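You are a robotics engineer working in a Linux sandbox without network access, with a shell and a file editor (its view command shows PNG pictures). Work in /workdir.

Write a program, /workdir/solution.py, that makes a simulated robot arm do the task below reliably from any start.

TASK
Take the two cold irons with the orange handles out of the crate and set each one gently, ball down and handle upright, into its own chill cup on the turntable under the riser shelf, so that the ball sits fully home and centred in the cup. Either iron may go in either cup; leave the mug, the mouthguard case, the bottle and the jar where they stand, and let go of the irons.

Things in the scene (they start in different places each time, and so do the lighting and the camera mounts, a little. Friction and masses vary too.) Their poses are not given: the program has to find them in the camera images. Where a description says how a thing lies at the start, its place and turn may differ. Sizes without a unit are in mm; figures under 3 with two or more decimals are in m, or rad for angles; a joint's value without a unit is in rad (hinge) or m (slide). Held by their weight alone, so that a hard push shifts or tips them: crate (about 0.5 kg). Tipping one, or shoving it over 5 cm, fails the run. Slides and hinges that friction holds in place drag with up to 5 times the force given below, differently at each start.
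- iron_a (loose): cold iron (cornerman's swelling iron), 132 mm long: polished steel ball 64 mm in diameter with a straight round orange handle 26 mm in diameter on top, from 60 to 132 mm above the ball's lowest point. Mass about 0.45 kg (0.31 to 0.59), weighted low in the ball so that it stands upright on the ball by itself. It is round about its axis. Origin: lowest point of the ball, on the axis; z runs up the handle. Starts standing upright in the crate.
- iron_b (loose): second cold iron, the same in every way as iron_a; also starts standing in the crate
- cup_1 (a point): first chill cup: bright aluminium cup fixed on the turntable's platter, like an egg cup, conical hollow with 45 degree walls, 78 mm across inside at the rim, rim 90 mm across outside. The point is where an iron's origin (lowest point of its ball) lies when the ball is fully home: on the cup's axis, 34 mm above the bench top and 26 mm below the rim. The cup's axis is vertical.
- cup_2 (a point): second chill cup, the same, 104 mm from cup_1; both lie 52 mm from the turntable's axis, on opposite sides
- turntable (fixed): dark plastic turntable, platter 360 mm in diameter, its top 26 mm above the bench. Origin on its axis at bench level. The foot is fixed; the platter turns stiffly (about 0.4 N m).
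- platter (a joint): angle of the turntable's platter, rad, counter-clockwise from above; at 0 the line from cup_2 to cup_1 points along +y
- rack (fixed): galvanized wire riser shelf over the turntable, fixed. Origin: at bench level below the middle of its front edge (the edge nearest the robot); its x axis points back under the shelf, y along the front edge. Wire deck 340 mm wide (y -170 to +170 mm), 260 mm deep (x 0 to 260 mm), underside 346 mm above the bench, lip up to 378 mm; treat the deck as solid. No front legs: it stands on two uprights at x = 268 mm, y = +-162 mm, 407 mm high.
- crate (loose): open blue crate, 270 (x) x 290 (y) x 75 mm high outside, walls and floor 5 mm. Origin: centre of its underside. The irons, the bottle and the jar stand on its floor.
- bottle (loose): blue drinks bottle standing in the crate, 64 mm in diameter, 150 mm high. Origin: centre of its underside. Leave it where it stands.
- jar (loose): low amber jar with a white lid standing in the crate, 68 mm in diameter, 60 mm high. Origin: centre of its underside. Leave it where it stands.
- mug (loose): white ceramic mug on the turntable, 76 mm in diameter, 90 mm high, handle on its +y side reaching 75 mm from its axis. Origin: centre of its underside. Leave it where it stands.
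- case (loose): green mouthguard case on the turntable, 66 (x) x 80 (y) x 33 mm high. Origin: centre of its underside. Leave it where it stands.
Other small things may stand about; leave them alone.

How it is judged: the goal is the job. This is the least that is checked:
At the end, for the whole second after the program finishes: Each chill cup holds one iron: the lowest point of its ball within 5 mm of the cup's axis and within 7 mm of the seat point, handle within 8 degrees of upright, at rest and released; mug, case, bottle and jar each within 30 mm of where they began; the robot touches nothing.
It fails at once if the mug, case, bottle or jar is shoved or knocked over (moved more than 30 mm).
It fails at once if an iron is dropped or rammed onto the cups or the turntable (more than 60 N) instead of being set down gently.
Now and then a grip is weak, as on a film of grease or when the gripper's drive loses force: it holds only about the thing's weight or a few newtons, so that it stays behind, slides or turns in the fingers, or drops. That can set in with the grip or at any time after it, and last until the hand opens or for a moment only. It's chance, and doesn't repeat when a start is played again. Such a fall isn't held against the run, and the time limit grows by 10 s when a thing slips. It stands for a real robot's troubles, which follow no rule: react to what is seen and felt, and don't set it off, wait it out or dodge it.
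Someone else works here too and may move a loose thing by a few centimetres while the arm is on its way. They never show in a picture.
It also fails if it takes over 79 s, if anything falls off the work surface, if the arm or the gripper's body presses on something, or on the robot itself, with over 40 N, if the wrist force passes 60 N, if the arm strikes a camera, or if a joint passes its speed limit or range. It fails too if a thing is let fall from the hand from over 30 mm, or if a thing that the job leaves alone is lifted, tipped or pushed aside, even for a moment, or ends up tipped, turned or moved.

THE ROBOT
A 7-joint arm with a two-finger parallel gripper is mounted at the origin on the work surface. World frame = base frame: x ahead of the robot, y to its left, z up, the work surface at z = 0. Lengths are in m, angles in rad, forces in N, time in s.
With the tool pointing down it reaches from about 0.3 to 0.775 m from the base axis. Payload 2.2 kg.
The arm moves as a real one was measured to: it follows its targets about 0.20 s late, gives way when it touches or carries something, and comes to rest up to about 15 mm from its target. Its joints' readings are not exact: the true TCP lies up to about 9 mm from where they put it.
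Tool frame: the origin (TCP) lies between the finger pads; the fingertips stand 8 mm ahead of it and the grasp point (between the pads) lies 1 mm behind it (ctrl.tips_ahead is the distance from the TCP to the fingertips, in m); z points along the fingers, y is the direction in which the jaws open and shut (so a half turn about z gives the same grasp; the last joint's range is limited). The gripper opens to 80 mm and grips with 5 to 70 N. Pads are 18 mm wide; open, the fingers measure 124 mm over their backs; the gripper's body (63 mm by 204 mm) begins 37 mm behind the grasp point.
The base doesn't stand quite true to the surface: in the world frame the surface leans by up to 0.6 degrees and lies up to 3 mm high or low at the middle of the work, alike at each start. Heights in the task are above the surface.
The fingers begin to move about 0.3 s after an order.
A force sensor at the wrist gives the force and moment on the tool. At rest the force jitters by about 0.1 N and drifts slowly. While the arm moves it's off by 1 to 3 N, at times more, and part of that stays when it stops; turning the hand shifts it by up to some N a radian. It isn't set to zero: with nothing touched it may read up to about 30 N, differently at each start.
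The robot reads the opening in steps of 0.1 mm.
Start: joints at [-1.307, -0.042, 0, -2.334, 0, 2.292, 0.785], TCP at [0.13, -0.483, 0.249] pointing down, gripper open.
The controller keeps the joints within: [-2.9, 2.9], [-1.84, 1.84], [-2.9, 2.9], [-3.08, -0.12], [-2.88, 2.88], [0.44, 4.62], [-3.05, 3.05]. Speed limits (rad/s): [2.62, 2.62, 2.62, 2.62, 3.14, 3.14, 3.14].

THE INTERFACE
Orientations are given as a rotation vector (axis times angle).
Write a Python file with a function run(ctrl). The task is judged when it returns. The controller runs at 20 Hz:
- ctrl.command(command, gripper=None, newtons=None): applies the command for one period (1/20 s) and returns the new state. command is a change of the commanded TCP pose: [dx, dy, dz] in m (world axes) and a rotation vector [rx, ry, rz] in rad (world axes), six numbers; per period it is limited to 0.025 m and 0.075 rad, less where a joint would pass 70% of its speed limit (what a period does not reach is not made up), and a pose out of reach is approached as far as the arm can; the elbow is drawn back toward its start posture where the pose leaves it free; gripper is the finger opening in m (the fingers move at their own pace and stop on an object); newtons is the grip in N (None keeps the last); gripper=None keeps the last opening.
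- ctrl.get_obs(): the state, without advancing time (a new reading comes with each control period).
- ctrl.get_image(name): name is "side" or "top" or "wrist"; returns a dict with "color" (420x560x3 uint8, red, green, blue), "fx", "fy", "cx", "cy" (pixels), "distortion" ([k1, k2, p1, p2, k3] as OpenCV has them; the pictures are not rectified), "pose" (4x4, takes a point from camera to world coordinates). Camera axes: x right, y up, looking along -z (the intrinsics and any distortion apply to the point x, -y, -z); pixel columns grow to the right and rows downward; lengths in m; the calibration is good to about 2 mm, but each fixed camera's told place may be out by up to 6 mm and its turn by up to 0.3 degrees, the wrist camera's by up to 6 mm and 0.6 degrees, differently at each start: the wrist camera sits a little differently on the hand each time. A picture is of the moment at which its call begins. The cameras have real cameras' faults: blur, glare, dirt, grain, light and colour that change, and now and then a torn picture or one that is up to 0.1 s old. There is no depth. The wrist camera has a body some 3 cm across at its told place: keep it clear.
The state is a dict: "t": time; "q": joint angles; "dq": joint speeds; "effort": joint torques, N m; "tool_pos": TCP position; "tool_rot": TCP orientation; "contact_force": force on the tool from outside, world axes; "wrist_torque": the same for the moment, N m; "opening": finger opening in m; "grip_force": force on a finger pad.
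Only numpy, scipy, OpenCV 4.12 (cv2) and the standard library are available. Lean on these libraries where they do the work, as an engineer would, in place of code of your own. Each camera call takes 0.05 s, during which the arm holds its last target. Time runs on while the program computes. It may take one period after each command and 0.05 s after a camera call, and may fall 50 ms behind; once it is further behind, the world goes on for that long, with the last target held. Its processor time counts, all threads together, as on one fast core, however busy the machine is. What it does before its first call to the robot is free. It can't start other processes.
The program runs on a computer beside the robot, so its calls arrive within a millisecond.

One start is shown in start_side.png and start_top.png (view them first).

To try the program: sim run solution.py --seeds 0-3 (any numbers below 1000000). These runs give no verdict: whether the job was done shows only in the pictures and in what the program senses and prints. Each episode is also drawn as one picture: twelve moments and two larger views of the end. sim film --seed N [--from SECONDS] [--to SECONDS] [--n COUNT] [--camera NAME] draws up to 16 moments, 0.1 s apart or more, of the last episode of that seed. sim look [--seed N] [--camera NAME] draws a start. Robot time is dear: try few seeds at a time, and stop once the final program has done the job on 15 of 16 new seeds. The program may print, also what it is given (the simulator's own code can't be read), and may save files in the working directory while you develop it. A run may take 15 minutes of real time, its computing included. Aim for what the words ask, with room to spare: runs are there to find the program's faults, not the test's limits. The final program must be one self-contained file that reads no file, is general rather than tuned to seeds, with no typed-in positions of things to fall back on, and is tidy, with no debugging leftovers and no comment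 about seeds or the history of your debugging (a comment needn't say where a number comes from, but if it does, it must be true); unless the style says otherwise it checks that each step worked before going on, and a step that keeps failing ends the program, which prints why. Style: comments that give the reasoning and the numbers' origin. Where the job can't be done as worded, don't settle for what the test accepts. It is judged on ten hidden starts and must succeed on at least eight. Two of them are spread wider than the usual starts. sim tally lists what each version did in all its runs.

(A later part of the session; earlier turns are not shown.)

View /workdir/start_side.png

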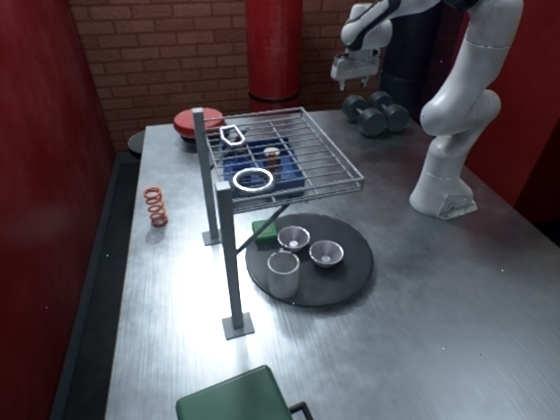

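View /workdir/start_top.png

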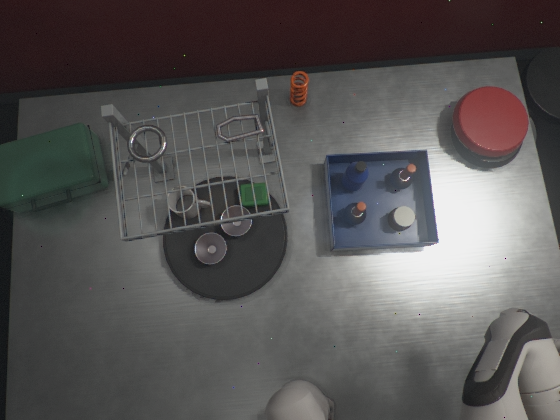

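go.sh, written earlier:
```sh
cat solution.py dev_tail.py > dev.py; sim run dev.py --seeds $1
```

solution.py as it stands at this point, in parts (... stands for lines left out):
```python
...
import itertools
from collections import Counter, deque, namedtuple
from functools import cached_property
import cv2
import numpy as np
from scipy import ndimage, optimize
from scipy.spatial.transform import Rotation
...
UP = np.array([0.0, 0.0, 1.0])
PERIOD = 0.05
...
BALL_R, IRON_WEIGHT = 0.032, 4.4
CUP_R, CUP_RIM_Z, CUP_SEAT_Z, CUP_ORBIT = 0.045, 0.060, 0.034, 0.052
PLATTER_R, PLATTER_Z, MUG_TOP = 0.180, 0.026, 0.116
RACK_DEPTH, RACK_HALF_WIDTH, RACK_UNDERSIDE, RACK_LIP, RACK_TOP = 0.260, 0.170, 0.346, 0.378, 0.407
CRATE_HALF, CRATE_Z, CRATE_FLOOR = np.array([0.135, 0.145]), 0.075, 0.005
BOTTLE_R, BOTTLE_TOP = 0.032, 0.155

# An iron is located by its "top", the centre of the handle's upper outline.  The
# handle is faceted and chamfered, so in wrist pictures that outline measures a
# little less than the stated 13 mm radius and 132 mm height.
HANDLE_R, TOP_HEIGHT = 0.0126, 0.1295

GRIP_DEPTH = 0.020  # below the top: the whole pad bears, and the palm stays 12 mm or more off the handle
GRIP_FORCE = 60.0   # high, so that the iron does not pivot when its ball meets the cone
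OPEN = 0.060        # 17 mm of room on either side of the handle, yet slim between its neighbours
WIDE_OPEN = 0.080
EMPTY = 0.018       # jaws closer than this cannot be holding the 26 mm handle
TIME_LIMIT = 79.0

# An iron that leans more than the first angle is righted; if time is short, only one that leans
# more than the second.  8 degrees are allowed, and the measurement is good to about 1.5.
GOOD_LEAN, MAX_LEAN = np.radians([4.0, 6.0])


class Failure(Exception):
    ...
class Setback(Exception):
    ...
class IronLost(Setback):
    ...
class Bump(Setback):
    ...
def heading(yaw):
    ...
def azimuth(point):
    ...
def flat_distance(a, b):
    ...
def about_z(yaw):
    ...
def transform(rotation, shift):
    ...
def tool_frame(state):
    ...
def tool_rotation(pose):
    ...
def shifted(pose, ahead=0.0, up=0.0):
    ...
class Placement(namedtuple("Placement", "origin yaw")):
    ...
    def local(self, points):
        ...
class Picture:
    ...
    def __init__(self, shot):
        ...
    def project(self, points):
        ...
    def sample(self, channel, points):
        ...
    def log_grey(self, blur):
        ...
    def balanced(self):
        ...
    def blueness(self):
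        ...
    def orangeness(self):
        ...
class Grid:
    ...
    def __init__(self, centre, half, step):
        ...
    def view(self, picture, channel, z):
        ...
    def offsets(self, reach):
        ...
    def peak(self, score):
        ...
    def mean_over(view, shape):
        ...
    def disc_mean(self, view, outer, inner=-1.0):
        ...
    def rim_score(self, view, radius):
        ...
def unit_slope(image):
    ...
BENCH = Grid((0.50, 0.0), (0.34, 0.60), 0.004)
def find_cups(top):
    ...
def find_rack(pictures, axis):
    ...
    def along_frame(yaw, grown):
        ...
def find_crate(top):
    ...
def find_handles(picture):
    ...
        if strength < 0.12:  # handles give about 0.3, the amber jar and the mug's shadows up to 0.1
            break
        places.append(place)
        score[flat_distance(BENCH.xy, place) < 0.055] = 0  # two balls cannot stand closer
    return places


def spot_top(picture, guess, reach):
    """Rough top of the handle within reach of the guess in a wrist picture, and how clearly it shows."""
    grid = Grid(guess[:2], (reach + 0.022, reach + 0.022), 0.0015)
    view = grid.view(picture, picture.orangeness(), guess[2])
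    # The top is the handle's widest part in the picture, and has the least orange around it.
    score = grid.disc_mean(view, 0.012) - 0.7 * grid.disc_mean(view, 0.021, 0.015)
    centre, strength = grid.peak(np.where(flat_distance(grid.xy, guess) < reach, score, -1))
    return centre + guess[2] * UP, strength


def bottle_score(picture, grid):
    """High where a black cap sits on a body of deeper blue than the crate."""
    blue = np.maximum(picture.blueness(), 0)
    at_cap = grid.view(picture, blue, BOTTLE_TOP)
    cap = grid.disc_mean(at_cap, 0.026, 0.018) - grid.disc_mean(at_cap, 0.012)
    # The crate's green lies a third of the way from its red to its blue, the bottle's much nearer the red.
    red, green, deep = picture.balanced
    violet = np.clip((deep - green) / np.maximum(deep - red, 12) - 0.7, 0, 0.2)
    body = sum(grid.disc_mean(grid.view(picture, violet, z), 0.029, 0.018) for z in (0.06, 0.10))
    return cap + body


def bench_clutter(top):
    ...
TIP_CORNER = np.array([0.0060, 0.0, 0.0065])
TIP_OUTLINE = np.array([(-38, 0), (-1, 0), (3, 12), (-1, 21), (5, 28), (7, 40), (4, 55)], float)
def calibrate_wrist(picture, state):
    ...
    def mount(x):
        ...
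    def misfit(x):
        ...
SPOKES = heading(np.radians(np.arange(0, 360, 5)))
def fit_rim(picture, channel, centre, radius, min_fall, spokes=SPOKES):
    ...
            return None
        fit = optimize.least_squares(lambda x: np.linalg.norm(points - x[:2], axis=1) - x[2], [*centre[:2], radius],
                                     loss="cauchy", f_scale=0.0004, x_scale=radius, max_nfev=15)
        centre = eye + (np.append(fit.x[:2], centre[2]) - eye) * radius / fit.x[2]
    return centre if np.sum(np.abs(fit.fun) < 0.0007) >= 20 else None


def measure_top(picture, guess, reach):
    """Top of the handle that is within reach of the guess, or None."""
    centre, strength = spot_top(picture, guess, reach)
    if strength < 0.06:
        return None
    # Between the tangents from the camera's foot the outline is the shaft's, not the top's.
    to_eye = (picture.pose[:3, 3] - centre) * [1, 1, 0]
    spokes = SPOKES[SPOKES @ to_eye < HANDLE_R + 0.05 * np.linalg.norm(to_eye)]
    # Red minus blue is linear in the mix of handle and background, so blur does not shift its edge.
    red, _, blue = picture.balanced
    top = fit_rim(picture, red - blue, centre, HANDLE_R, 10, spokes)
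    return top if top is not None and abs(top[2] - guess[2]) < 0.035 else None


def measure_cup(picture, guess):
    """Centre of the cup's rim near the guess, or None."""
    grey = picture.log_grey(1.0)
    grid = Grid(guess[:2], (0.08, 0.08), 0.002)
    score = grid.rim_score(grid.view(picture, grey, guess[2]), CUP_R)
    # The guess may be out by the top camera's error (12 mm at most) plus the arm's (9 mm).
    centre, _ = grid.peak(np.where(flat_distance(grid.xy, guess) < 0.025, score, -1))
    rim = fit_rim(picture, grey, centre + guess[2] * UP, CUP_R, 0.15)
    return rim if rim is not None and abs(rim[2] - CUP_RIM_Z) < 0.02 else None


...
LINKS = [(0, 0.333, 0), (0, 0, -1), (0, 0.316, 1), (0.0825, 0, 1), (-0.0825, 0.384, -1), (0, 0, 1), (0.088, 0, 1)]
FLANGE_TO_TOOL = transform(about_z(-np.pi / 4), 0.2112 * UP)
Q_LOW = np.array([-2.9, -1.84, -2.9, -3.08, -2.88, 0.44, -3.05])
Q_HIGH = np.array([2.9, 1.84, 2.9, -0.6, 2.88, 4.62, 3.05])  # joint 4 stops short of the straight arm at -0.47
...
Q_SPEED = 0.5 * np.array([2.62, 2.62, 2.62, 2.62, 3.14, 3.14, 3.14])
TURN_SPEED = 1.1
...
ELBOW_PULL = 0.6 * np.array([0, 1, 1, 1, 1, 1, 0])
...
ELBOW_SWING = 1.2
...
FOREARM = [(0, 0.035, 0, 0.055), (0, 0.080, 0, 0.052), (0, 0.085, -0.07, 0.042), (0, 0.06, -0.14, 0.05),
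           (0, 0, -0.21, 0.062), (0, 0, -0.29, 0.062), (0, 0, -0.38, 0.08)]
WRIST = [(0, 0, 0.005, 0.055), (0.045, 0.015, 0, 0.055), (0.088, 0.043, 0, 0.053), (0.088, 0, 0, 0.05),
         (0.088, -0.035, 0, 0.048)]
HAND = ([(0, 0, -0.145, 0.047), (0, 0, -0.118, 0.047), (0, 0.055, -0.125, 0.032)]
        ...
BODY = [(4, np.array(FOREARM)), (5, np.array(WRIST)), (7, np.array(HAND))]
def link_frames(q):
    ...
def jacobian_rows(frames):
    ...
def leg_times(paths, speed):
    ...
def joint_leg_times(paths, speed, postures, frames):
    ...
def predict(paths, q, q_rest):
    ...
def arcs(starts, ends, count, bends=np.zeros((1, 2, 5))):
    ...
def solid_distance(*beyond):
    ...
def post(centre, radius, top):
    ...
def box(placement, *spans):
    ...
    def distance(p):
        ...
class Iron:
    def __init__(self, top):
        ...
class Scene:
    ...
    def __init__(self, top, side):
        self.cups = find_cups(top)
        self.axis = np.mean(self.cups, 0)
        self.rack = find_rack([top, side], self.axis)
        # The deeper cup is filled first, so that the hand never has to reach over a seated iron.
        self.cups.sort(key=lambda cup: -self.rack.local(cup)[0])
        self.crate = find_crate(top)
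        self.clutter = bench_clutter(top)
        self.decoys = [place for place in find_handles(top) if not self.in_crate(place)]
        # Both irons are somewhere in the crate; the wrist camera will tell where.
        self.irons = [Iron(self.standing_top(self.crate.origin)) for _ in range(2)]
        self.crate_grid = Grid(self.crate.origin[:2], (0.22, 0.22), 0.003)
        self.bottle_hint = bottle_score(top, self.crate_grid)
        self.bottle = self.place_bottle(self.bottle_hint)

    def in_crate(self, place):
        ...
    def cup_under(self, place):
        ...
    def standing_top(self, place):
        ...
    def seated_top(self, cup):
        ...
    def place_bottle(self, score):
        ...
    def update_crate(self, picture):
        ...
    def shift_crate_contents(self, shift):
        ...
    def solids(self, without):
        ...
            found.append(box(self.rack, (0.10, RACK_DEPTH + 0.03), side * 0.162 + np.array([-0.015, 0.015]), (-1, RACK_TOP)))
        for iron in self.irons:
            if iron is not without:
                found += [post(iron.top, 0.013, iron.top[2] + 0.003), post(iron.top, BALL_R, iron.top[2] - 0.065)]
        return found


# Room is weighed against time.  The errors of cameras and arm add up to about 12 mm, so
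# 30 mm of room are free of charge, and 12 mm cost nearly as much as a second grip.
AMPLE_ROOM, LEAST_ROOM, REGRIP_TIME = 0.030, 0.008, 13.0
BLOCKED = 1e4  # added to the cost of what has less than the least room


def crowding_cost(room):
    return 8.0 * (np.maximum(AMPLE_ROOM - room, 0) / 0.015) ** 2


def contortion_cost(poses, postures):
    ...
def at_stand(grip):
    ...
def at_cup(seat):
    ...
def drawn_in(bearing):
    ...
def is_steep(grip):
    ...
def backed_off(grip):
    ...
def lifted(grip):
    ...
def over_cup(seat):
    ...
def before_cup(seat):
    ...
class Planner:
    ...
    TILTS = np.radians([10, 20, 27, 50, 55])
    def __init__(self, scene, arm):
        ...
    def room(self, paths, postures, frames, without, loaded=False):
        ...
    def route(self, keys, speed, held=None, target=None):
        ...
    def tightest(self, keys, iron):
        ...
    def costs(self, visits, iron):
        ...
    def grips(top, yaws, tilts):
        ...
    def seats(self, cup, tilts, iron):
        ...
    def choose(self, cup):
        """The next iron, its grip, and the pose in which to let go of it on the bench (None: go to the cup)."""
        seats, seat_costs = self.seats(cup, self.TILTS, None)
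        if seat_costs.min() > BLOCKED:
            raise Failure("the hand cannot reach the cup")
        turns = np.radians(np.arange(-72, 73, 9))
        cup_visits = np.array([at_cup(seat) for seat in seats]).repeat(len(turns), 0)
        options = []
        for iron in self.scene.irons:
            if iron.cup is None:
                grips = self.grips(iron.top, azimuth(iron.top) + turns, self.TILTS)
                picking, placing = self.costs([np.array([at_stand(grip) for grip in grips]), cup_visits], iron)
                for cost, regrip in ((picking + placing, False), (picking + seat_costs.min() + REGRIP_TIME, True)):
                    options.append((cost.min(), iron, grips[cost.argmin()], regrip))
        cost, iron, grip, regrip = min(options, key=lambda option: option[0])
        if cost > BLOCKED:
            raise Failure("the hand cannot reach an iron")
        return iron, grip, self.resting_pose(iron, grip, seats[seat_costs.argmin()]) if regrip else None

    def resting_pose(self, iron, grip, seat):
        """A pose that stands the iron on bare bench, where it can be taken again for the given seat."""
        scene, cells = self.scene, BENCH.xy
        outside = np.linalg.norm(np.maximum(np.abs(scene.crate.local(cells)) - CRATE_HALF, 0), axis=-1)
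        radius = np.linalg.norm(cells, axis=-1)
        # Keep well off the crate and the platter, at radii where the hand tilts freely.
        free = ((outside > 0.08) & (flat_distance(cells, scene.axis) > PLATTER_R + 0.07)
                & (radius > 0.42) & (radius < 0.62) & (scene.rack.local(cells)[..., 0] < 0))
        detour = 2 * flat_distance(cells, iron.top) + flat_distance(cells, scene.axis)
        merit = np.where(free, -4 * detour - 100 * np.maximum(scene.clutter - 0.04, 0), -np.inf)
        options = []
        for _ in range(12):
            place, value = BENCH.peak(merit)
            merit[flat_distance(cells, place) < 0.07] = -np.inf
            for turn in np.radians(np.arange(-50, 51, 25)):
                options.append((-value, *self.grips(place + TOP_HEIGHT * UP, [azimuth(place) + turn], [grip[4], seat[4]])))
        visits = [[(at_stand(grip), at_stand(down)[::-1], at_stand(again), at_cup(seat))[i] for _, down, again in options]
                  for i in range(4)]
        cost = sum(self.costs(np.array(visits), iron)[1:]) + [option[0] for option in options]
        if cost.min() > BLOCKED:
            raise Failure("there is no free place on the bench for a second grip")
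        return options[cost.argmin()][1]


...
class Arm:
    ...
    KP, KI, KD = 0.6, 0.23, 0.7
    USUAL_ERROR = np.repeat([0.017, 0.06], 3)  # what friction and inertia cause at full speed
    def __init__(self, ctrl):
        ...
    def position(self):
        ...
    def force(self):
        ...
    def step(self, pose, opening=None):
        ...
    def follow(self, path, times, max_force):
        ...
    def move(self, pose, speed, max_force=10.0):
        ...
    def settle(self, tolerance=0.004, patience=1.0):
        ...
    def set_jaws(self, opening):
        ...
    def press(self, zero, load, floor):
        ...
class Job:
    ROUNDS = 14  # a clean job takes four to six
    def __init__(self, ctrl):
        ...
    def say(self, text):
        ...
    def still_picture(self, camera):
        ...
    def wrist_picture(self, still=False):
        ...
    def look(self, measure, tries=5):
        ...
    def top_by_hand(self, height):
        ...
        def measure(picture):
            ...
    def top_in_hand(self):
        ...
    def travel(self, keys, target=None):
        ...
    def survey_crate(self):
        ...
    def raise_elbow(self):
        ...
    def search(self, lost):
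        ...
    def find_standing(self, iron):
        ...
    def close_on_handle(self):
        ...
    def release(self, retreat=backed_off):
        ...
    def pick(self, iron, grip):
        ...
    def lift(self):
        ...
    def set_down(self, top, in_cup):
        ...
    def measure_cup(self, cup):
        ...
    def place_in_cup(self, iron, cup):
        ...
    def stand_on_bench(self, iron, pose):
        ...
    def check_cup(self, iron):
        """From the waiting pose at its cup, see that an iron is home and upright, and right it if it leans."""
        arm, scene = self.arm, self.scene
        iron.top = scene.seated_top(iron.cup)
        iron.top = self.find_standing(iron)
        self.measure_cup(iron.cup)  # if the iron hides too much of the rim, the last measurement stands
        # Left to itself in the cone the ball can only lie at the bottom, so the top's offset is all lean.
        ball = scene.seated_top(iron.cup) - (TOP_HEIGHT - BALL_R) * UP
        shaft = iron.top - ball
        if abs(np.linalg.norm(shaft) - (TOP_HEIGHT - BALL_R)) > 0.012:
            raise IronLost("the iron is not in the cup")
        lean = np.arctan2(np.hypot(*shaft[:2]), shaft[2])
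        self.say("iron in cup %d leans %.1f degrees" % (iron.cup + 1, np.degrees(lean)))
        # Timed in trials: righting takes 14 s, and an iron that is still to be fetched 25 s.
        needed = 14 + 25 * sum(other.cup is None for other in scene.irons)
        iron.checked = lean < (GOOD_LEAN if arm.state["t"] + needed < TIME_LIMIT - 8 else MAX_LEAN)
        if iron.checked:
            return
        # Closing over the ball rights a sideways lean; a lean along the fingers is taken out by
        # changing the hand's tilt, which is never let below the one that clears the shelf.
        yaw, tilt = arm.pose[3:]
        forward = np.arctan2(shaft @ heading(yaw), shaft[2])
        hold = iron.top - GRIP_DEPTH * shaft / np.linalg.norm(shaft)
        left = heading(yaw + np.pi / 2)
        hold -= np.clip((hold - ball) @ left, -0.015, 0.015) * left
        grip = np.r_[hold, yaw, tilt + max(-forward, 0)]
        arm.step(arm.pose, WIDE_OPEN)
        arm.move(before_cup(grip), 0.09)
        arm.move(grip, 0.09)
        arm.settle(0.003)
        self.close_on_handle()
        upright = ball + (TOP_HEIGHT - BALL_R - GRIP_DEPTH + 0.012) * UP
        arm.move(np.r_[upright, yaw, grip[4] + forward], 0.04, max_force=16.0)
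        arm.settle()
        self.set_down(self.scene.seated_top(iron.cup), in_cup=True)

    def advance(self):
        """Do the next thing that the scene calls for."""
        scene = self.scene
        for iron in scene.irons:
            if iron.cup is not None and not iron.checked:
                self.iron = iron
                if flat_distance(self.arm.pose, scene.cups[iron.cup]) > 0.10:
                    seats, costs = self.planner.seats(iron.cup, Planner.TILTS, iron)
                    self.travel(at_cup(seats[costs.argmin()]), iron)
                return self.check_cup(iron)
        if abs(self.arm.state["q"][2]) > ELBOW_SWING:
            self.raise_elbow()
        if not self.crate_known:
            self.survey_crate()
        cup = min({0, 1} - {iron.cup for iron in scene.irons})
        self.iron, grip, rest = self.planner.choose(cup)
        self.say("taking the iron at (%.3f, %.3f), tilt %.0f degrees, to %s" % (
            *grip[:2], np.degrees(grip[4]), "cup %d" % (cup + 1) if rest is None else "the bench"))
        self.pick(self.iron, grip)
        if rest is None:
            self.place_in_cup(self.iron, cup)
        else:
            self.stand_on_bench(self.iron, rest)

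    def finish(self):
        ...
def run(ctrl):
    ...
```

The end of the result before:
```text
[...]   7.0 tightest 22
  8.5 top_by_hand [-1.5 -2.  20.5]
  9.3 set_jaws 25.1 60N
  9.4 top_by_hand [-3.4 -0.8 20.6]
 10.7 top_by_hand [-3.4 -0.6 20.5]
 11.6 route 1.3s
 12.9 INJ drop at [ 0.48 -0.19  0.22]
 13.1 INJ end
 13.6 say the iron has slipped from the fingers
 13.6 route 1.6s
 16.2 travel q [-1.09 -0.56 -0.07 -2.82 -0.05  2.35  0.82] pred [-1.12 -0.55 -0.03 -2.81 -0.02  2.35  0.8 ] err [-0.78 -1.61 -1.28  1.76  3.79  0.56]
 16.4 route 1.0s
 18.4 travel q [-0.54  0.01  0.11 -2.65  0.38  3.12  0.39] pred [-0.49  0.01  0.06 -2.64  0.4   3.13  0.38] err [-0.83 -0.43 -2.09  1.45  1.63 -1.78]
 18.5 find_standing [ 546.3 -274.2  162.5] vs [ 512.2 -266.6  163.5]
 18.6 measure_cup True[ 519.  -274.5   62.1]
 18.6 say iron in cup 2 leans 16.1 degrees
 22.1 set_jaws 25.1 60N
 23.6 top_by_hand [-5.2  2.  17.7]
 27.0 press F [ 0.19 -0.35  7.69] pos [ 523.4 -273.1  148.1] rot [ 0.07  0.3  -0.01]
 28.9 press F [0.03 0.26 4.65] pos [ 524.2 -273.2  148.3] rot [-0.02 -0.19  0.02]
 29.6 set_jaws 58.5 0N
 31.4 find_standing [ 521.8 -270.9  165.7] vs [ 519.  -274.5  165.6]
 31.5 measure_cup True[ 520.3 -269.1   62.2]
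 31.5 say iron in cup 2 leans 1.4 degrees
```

```bash
cd /workdir && python3 - <<'E'
s=open('solution.py').read()
def rep(a,b):
    global s
    assert s.count(a)==1,a
    s=s.replace(a,b)
i=s.index("        seats, seat_costs = self.seats(cup, self.TILTS, None)");j=s.index("    def resting_pose")
s=s[:i]+'''        turns = np.radians(np.arange(-72, 73, 9))
        options = []
        for iron in self.scene.irons:
            # One that has fallen into the nearer cup may bar the way to the deeper, and then has to move on.
            if iron.cup is not None and iron.cup < cup:
                continue
            seats, seat_costs = self.seats(cup, self.TILTS, iron)
            grips = self.grips(iron.top, azimuth(iron.top) + turns, self.TILTS)
            picking, placing = self.costs([np.array([at_stand(grip) for grip in grips]),
                                           np.array([at_cup(seat) for seat in seats]).repeat(len(turns), 0)], iron)
            picking += 0 if iron.cup is None else FETCH_TIME
            for cost, later_seat in ((picking + placing, None),
                                     (picking + seat_costs.min() + REGRIP_TIME, seats[seat_costs.argmin()])):
                options.append((cost.min(), iron, grips[cost.argmin()], later_seat))
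        cost, iron, grip, later_seat = min(options, key=lambda option: option[0])
        if cost > BLOCKED:
            raise Failure("the hand cannot bring any iron to the cup")
        return iron, grip, None if later_seat is None else self.resting_pose(iron, grip, later_seat)

'''+s[j:]
rep('''TIME_LIMIT = 79.0
''','''
# As timed in trials: fetching and seating an iron; standing one somewhere and taking it again.
TIME_LIMIT, FETCH_TIME, REGRIP_TIME = 79.0, 23.0, 13.0
''')
rep('''# Room is weighed against time.  The errors of cameras and arm add up to about 12 mm, so
# 30 mm of room are free of charge, and 12 mm cost nearly as much as a second grip.
AMPLE_ROOM, LEAST_ROOM, REGRIP_TIME = 0.030, 0.008, 13.0
''','''# Costs are in seconds, so that room can be weighed against time.  The errors of cameras and arm
# add up to about 12 mm: that much room costs 11.5, nearly as much as a second grip; 30 mm are free.
AMPLE_ROOM, LEAST_ROOM = 0.030, 0.008
''')
rep('''        # Timed in trials: righting takes 14 s, and an iron that is still to be fetched 25 s.
        needed = 14 + 25 * sum(other.cup is None for other in scene.irons)
        iron.checked = lean < (GOOD_LEAN if arm.state["t"] + needed < TIME_LIMIT - 8 else MAX_LEAN)
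''','''        needed = REGRIP_TIME + FETCH_TIME * sum(other.cup is None for other in scene.irons)
        time_to_spare = arm.state["t"] + 1.3 * needed < TIME_LIMIT
        iron.checked = lean < (GOOD_LEAN if time_to_spare else MAX_LEAN)
''')
rep('''        self.pick(self.iron, grip)
''','''        self.iron.cup, self.iron.checked = None, False
        self.pick(self.iron, grip)
''')
rep("# The deeper cup is filled first, so that the hand never has to reach over a seated iron.","# The deeper cup is filled first, so that no seated iron is in the way.")
open('solution.py','w').write(s)
E
grep -n "choose\|REGRIP" mc.py; mv logs/* old; echo "drop0.85 x x" > mode.txt; sh go.sh 10; cat logs/*.txt | cut -c1-170 | tail -50; mv logs/* old; echo "drop0.15 drop0.6 x" > mode.txt; sh go.sh 6; cat logs/*.txt | cut -c1-170
```

```text
51:            iron,grip,rest=pl.choose(cup)
seed 10: ran (69.26 s, 0.51 s of it while the program computed)
  peaks (forces smoothed over 0.04 s; joint_speed as a share of its limit): {'wrist_N': 8.94, 'joint_speed': 0.5}
  printed:
      3.7 s  taking the iron at (0.472, 0.054), tilt 50 degrees, to cup 1
     13.5 s  the iron has slipped from the fingers
     18.5 s  iron in cup 2 leans 18.0 degrees
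     30.7 s  iron in cup 2 leans 1.0 degrees
     30.8 s  taking the iron at (0.522, -0.269), tilt 55 degrees, to cup 1
     48.4 s  iron in cup 1 leans 2.1 degrees
     48.4 s  taking the iron at (0.454, 0.158), tilt 50 degrees, to cup 2
     67.7 s  iron in cup 2 leans 1.5 degrees
     67.7 s  both irons are home
    log 296948 trim 17 47 tight ['22', '28', '17', '28', '40']
seed 10 drawn, picture: /workdir/pics/film_38_10.png
1 run
 26.6 press F [ 0.76 -0.52  7.27] pos [ 521.8 -270.4  147.1] rot [0.2  0.44 0.17]
 28.1 press F [-0.24  0.2   4.8 ] pos [ 523.  -270.9  147.2] rot [-0.04 -0.22  0.04]
 28.8 set_jaws 58.5 0N
 30.6 find_standing [ 521.9 -268.6  165.5] vs [ 519.  -274.5  165.7]
 30.7 measure_cup True[ 520.3 -269.    62.3]
 30.7 say iron in cup 2 leans 1.0 degrees
 30.8 say taking the iron at (0.522, -0.269), tilt 55 degrees, to cup 1
 30.8 route 0.2s
 31.9 travel q [-0.74  0.28  0.12 -2.67 -0.34  3.9   0.83] pred [-0.75  0.28  0.13 -2.67 -0.34  3.9   0.83] err [-0.89  0.86 -0.56 -0.51  0.06  2.01]
 32.0 find_standing [ 522.4 -267.5  163.5] vs [ 521.9 -268.6  165.5]
 32.0 tightest 28
 33.6 top_by_hand [-4.1  0.8 23.1]
 35.0 top_by_hand [ 1.1  0.1 19.3]
 35.7 set_jaws 25.1 60N
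 35.8 top_by_hand [ 1.3 -0.1 19.7]
 36.9 top_by_hand [ 1.4 -0.2 19.6]
 37.6 route 0.5s
 39.4 travel q [-0.49  0.41  0.05 -2.44  0.21  3.82  0.68] pred [-0.54  0.41  0.11 -2.45  0.23  3.83  0.65] err [ 0.16  2.96 -0.77  7.43 -6.18  0.99]
 39.4 tightest 17
 39.5 measure_cup True[ 603.1 -335.3   64.3]
 39.6 top_by_hand [ 0.9 -1.2 19.8]
 41.2 top_by_hand [ 0.8 -0.7 19.7]
 45.2 press F [0.16 0.18 8.49] pos [ 599.9 -334.2  147.5] rot [-0.12 -0.22 -0.01]
 45.9 press F [0.21 0.05 4.57] pos [ 600.  -334.2  147.8] rot [-0.13 -0.25  0.04]
 46.6 set_jaws 58.5 0N
 48.3 find_standing [ 605.2 -335.9  166. ] vs [ 603.1 -335.3  167.8]
 48.4 measure_cup True[ 602.2 -334.2   64.2]
 48.4 say iron in cup 1 leans 2.1 degrees
 48.4 say taking the iron at (0.454, 0.158), tilt 50 degrees, to cup 2
 48.5 route 1.2s
 50.7 travel q [ 0.41  0.23  0.29 -2.87  0.74  4.02  0.68] pred [ 0.46  0.23  0.23 -2.88  0.72  4.01  0.7 ] err [-0.42  2.06 -0.15  3.73  1.06 11.59]
 50.8 find_standing [455.9 156.9 133.6] vs [454.1 157.7 134.5]
 50.8 tightest 28
 52.6 top_by_hand [-3.1 -0.8 20. ]
 53.3 set_jaws 25.0 60N
 53.4 top_by_hand [-4.8 -0.1 19.2]
 54.7 top_by_hand [-4.6 -0.1 19.1]
 55.6 route 1.4s
 58.1 travel q [-0.2   0.22 -0.39 -2.74 -0.3   3.83  0.98] pred [-0.08  0.23 -0.51 -2.74 -0.31  3.84  1.01] err [ 0.13  0.4   1.22 -9.72  1.04 -0.26]
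 58.1 tightest 40
 58.2 measure_cup True[ 521.2 -267.    61.8]
 58.3 top_by_hand [-4.5  1.1 18.9]
 59.9 top_by_hand [-4.2  2.  19.7]
 64.0 press F [-0.35 -0.31  9.72] pos [ 522.1 -270.7  145.9] rot [-0.01 -0.1   0.02]
 65.3 press F [ 0.54 -0.19  3.25] pos [ 522.3 -270.9  146.4] rot [-0.17 -0.47 -0.01]
 66.0 set_jaws 58.5 0N
 67.6 find_standing [ 522.6 -269.6  164.5] vs [ 521.2 -267.   165.3]
 67.7 measure_cup True[ 520.5 -268.    62.7]
 67.7 say iron in cup 2 leans 1.5 degrees
 67.7 say both irons are home
seed 6: stopped at 88.16 s: the program stopped with an error, or used up its computing time (88.16 s, 2.56 s of it while the program computed)
  peaks (forces smoothed over 0.04 s; joint_speed as a share of its limit): {'wrist_N': 18.23, 'joint_speed': 0.62}
  printed:
    Traceback (most recent call last):
      File "/workdir/dev.py", line 1298, in run
        pickle.dump(info,open('/workdir/logs/%s.pkl'%key,'wb'));open('/workdir/logs/%s.txt'%key,'w').write('\n'.join(V)+'\n');tr=np.abs([l['trim'] for l in spy.log]).max(0)*1000;print('log',key,'trim %.0f %.0f'%(tr[:3].max(),tr[3:].max()),'tight',[n.split()[-1] for n in V if 'tightest' in n])
        ~~~~~~~~~~~^^^^^^^^^^^^^^^^^^^^^^^^^^^^^^^^^^^^^^^^^^^^
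    OSError: [Errno 27] File too large
      3.2 s  taking the iron at (0.486, -0.201), tilt 50 degrees, to cup 1
     12.4 s  the iron has slipped from the fingers
     19.8 s  taking the iron at (0.467, -0.154), tilt 50 degrees, to cup 1
     30.3 s  the iron has slipped from the fingers
     34.3 s  taking the iron at (0.432, 0.228), tilt 55 degrees, to cup 1
     47.0 s  the grip is weak
     47.1 s  taking the iron at (0.427, 0.224), tilt 55 degrees, to cup 1
     50.7 s  the iron has moved
     50.8 s  taking the iron at (0.396, 0.230), tilt 55 degrees, to cup 1
     61.6 s  the fingers did not close on the handle
     61.6 s  taking the iron at (0.417, 0.243), tilt 55 degrees, to cup 1
     65.8 s  the iron is not where it was expected
     69.2 s  taking the iron at (0.420, 0.232), tilt 55 degrees, to cup 1
     79.5 s  the fingers did not close on the handle
     79.6 s  taking the iron at (0.416, 0.244), tilt 55 degrees, to cup 1
     82.2 s  the iron has moved
     82.3 s  taking the iron at (0.389, 0.223), tilt 50 degrees, to cup 1
     85.0 s  the iron has moved
     85.0 s  taking the iron at (0.411, 0.239), tilt 55 degrees, to cup 1
     88.0 s  the iron has moved
    stopped: cannot get past this: the iron has moved
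seed 6 drawn, picture: /workdir/pics/film_39_6.png
1 run
cat: 'logs/*.txt': No such file or directory
```

```bash
cd /workdir && ls -la logs; sim film --seed 6 --from 28 --to 52 --n 16 --camera side; sim film --seed 6 --from 37 --to 67 --n 16 --camera wrist
```

View /workdir/pics/film_39_6.png

```text
total 65544
drwxr-xr-x 2 agent agent     4096 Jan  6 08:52 .
drwxr-xr-x 6 agent agent     4096 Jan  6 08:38 ..
-rw-r--r-- 1 agent agent 67108864 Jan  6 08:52 296271.pkl
picture: /workdir/pics/part_1_6.png
picture: /workdir/pics/part_2_6.png
```

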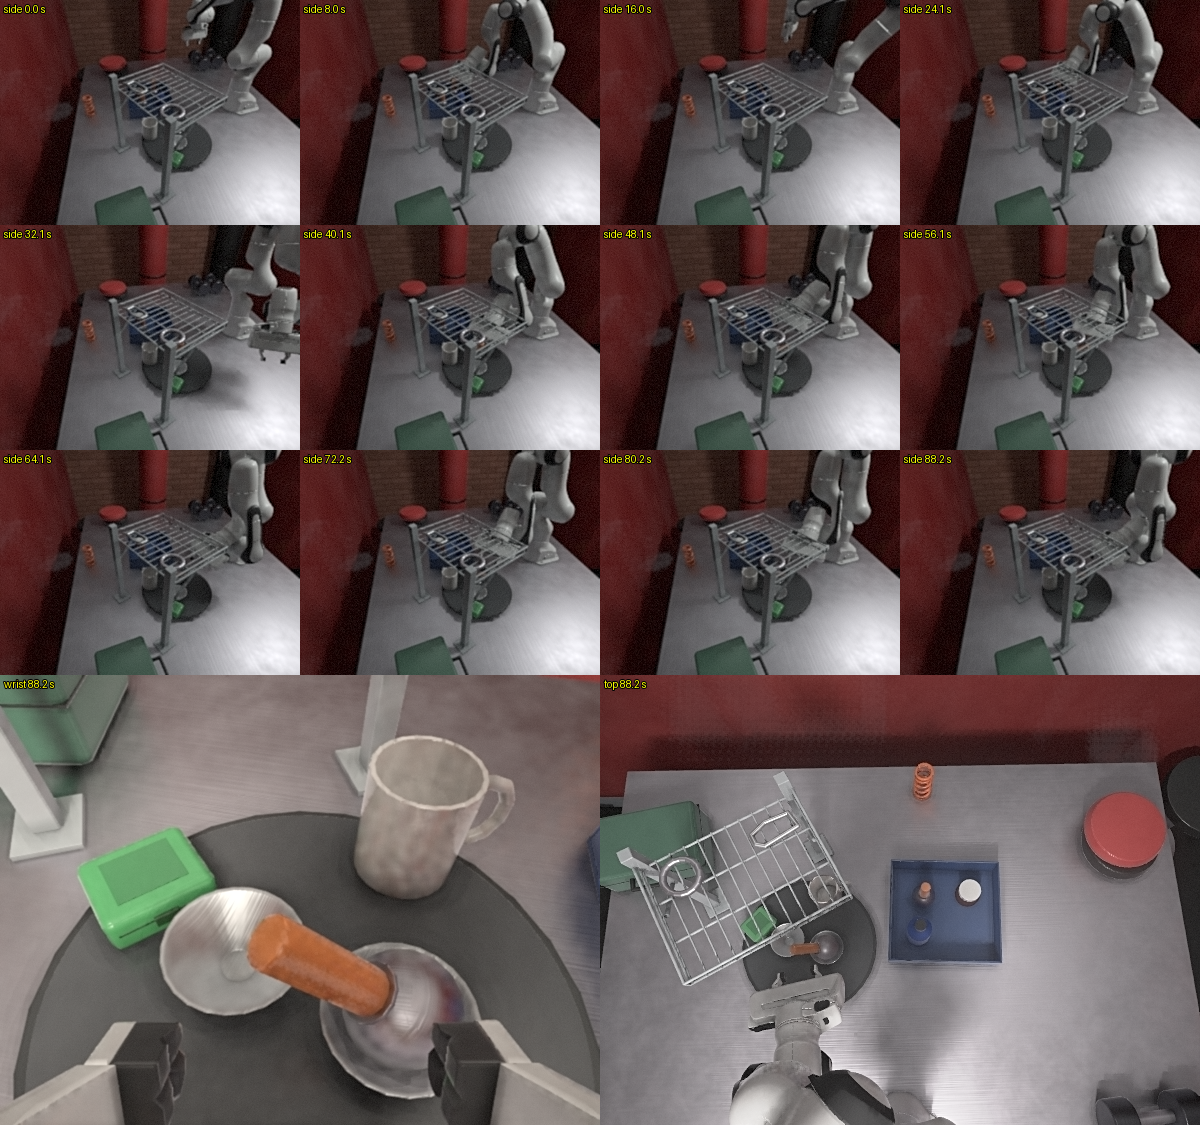

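```bash
cd /workdir && cat > t31.py <<'E'
import pickle,numpy as np,cv2
u=pickle._Unpickler(open('logs/296271.pkl','rb'))
try: u.load()
except Exception as e: print(repr(e))
pics=[v for v in u.memo.values() if isinstance(v,tuple) and len(v)==4 and isinstance(v[1],str) and isinstance(v[2],dict)]
print(len(pics),[ (round(p[0],1),p[1][0]) for p in pics])
pickle.dump(pics,open('lean6.pkl','wb'))
last=-9;ims=[]
for t,n,i,s in pics:
    if t>33 and (t-last>1 or n!=ln) and len(ims)<12: ims.append(cv2.putText(cv2.resize(i['color'],None,fx=.6,fy=.6),'%.1f'%t,(5,20),0,.7,(255,255,0),2))
    last=t;ln=n
while len(ims)%4: ims.append(ims[0]*0)
cv2.imwrite('o.png',np.vstack([np.hstack(ims[k:k+4]) for k in range(0,len(ims),4)])[...,::-1])
E
python3 t31.py; rm logs/296271.pkl; sim tally | tail -4
```

View /workdir/o.png

```text
EOFError()
93 [(0.0, 'w'), (0.1, 'w'), (0.1, 'w'), (0.1, 't'), (0.2, 't'), (0.2, 't'), (0.3, 's'), (0.3, 's'), (0.4, 's'), (3.0, 'w'), (3.0, 'w'), (3.1, 'w'), (6.3, 'w'), (6.3, 'w'), (8.2, 'w'), (8.2, 'w'), (9.1, 'w'), (9.1, 'w'), (10.3, 'w'), (10.3, 'w'), (17.2, 't'), (17.3, 't'), (17.3, 't'), (19.6, 'w'), (19.6, 'w'), (19.7, 'w'), (22.8, 'w'), (22.9, 'w'), (24.4, 'w'), (24.4, 'w'), (25.2, 'w'), (25.3, 'w'), (26.5, 'w'), (26.5, 'w'), (26.6, 'w'), (26.6, 'w'), (34.1, 't'), (34.2, 't'), (34.2, 't'), (38.5, 'w'), (38.5, 'w'), (40.1, 'w'), (40.2, 'w'), (41.0, 'w'), (41.0, 'w'), (42.2, 'w'), (42.3, 'w'), (50.2, 'w'), (50.2, 'w'), (50.3, 'w'), (50.3, 'w'), (50.4, 'w'), (50.6, 'w'), (50.7, 'w'), (54.8, 'w'), (54.8, 'w'), (54.9, 'w'), (56.7, 'w'), (56.8, 'w'), (57.6, 'w'), (57.6, 'w'), (58.5, 'w'), (58.5, 'w'), (58.6, 'w'), (58.6, 'w'), (64.1, 'w'), (64.2, 'w'), (64.2, 'w'), (64.3, 'w'), (64.3, 'w'), (64.6, 'w'), (64.6, 'w'), (64.7, 'w'), (64.7, 'w'), (64.8, 'w'), (65.2, 'w'), (65.2, 'w'), (65.3, 'w'), (65.3, 'w'), (65.4, 'w'), (69.0, 't'), (69.0, 't'), (69.1, 't'), (72.9, 'w'), (73.0, 'w'), (73.0, 'w'), (74.9, 'w'), (75.0, 'w'), (75.7, 'w'), (75.8, 'w'), (76.5, 'w'),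 (76.6, 'w'), (82.0, 'w')]
version 9, dev.py: 6 runs, on seeds 6,10-14; peak wrist force 9 N, highest fall 0 mm, largest shift of a thing to be left alone 0 mm
version 10, dev.py: 3 runs, on seeds 10,13-14; peak wrist force 8 N, highest fall 102 mm, largest shift of a thing to be left alone 0 mm
version 11, dev.py: 2 runs, on seeds 6,10; peak wrist force 18 N, highest fall 53 mm, largest shift of a thing to be left alone 2 mm
The program as it stands hasn't run.
```

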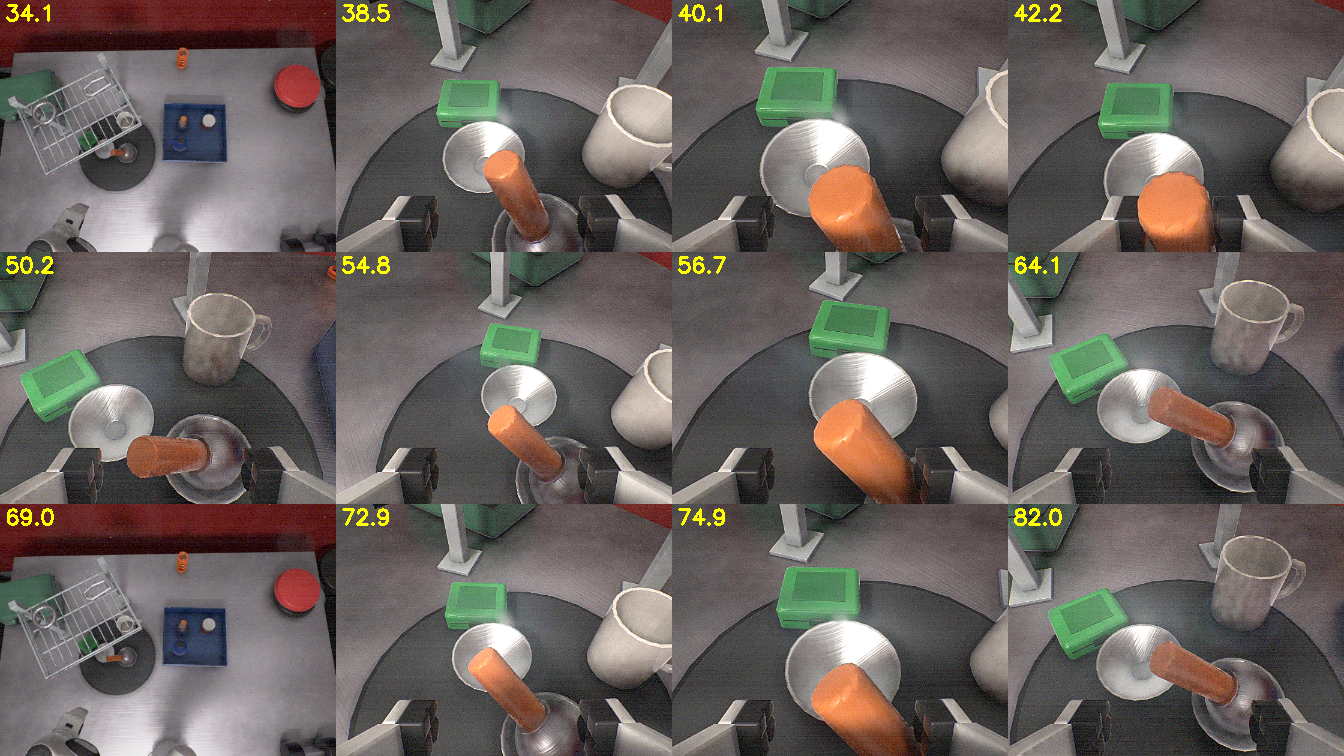

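```bash
cd /workdir && python3 - <<'E'
s=open('solution.py').read()
def rep(a,b):
    global s
    assert s.count(a)==1,a
    s=s.replace(a,b)
rep('''HANDLE_R, TOP_HEIGHT = 0.0126, 0.1295
''','''HANDLE_R, TOP_HEIGHT = 0.0126, 0.1295
SHAFT = TOP_HEIGHT - BALL_R  # from the ball's centre to the top
''')
# spot_top belongs with the wrist camera
i=s.index("def spot_top(");j=s.index("def bottle_score(")
spot=s[i:j];s=s[:i]+s[j:]
rep("def measure_top(",spot+"def measure_top(")
rep("def measure_cup(picture",'''def spot_leaning_top(picture, ball):
    """Rough top of a handle that leans any way from this ball, from its silhouette; or None."""
    # Orange counts for a silhouette and anything else against it; quarter size is fine enough.
    votes = cv2.resize(np.minimum(picture.orangeness() / 0.2, 1) - 0.4, None, fx=0.25, fy=0.25,
                       interpolation=cv2.INTER_AREA)
    ends = np.concatenate([HANDLE_R * SPOKES[::6] + height * UP for height in (BALL_R, SHAFT)])

    def misfit(lean):
        outline = picture.project(ball + Rotation.from_rotvec([*lean, 0]).apply(ends))
        mask = cv2.fillConvexPoly(np.zeros(votes.shape, np.uint8), cv2.convexHull(np.int32(outline / 4)), 1)
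        return -votes[mask > 0].sum()

    lean = np.zeros(2)
    for reach, step in ((1.0, 0.2), (0.15, 0.05), (0.04, 0.02)):
        lean = min(Grid(lean, (reach, reach), step).xy.reshape(-1, 2), key=misfit)
    # A handle in full view gives about 200.
    return ball + SHAFT * Rotation.from_rotvec([*lean, 0]).apply(UP) if misfit(lean) < -60 else None


def measure_cup(picture''')
open('solution.py','w').write(s)
E
cat > t32.py <<'E'
import pickle,glob,time,numpy as np,cv2
import solution as S
from solution import *
np.set_printoptions(precision=1,suppress=True)
pics=pickle.load(open('lean6.pkl','rb'))
mount=calibrate_wrist(Picture(pics[0][2]),pics[0][3])
sc=Scene(Picture(pics[4][2]),Picture(pics[7][2]));print(np.array(sc.cups)*1000,np.array(find_handles(Picture(pics[37][2])))*1000)
ims=[]
def draw(p,ball,top):
    im=np.uint8(p.rgb).copy()
    if top is not None:
        a,b=np.int32(p.project(np.array([ball,top])));cv2.line(im,a,b,(0,255,0),2)
    ims.append(cv2.resize(im,None,fx=.6,fy=.6))
def rep(p,ball,tag):
    t0=time.time();top=spot_leaning_top(p,ball);dt=time.time()-t0
    m=measure_top(p,ball+SHAFT*UP,.05)
    print(tag,'%.0fms'%(dt*1e3),None if top is None else (top-ball)*1000,None if m is None else (m-ball)*1000)
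    return top
last=-9
for t,n,i,s in pics:
    if n=='wrist' and t>36 and t-last>1 and s['opening']>.05:
        p=Picture(i);p.pose=p.pose@mount
        c=measure_cup(p,sc.cups[1]);print(None if c is None else c*1000,end=' ')
        ball=(sc.cups[1] if c is None else c)+.006*UP
        draw(p,ball,rep(p,ball,'%.1f'%t))
    last=t
for f in sorted(glob.glob('old/*.pkl')):
    d=pickle.load(open(f,'rb'))
    if 'mount' not in d: continue
    t,n,i,s=d['pics'][-1];p=Picture(i);p.pose=p.pose@d['mount']
    rep(p,d['cups'][1]+.006*UP,f)
ims=ims[:12]
while len(ims)%4: ims.append(ims[0]*0)
cv2.imwrite('o.png',np.vstack([np.hstack(ims[k:k+4]) for k in range(0,len(ims),4)])[...,::-1])
E
sed -i 's/^    # A handle in full view gives about 200./    print(round(misfit(lean)),end=" ")#DBG\n&/' solution.py; python3 t32.py; sed -i '/#DBG/d' solution.py
```

View /workdir/o.png

```text
[[453.  283.2  60. ]
 [435.  180.8  60. ]] [[576. -76.   0.]
 [840. -68.   0.]
 [428. 228.   0.]]
[436.7 185.9  57.1] -272 38.5 38ms [-7.5 44.1 86.6] [-11.2  37.8  95.8]
None -565 40.1 26ms [-6.5 49.2 83.9] [-8.1 42.9 90.9]
[438.5 187.8  61.1] -250 50.2 32ms [-37.9  47.8  76. ] [-37.3  27.2  84.1]
[432.8 185.8  59.3] -230 54.8 30ms [-35.9  51.2  74.8] [-37.2  41.4  85.5]
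None -594 56.7 29ms [-30.   68.5  62.6] [-33.9  38.5  81.9]
[438.4 187.2  61.5] -238 64.1 27ms [-17.6  66.   69.6] None
[433.4 186.3  61. ] -266 72.9 31ms [-14.7  70.3  66. ] [-21.5  54.1  84. ]
None -540 74.9 25ms [-14.5  73.5  62.4] None
[438.2 187.8  61. ] -248 82.0 27ms [-15.9  65.4  70.6] None
-174 old/285474.pkl 45ms [ 1.9  0.  97.5] [ 1.3  0.6 97.3]
-166 old/296271.pkl 28ms [ 0.   0.  97.5] [-1.1 -0.5 98.2]
-193 old/296948.pkl 26ms [ 1.9 -1.9 97.5] [ 2.2 -1.5 95.6]
-210 old/300558.pkl 30ms [ 1.  -2.9 97.5] [ 2.  -2.5 94.8]
-200 old/301243.pkl 28ms [ 0.   1.9 97.5] [-1.1  1.1 98.8]
-190 old/304429.pkl 30ms [ 0.   0.  97.5] [ 0.9 -0.1 97.7]
-228 old/308926.pkl 31ms [ 0.  -1.9 97.5] [ 0.6 -2.1 96.8]
-182 old/311939.pkl 26ms [ 0.   0.  97.5] [ 0.5  0.1 97.1]
-211 old/315342.pkl 33ms [ 2.9  0.  97.5] [ 4.2  0.2 95.3]
-210 old/317287.pkl 39ms [ 1.9 -1.9 97.5] [ 3.3 -2.9 96.1]
-164 old/324672.pkl 20ms [-2.9  0.  97.5] [-2.4  1.  99. ]
-211 old/327311.pkl 27ms [ 0.   0.  97.5] [ 0.3 -0.4 96.5]
-159 old/329830.pkl 28ms [ 0.   0.  97.5] [-1.  -1.  98.4]
```

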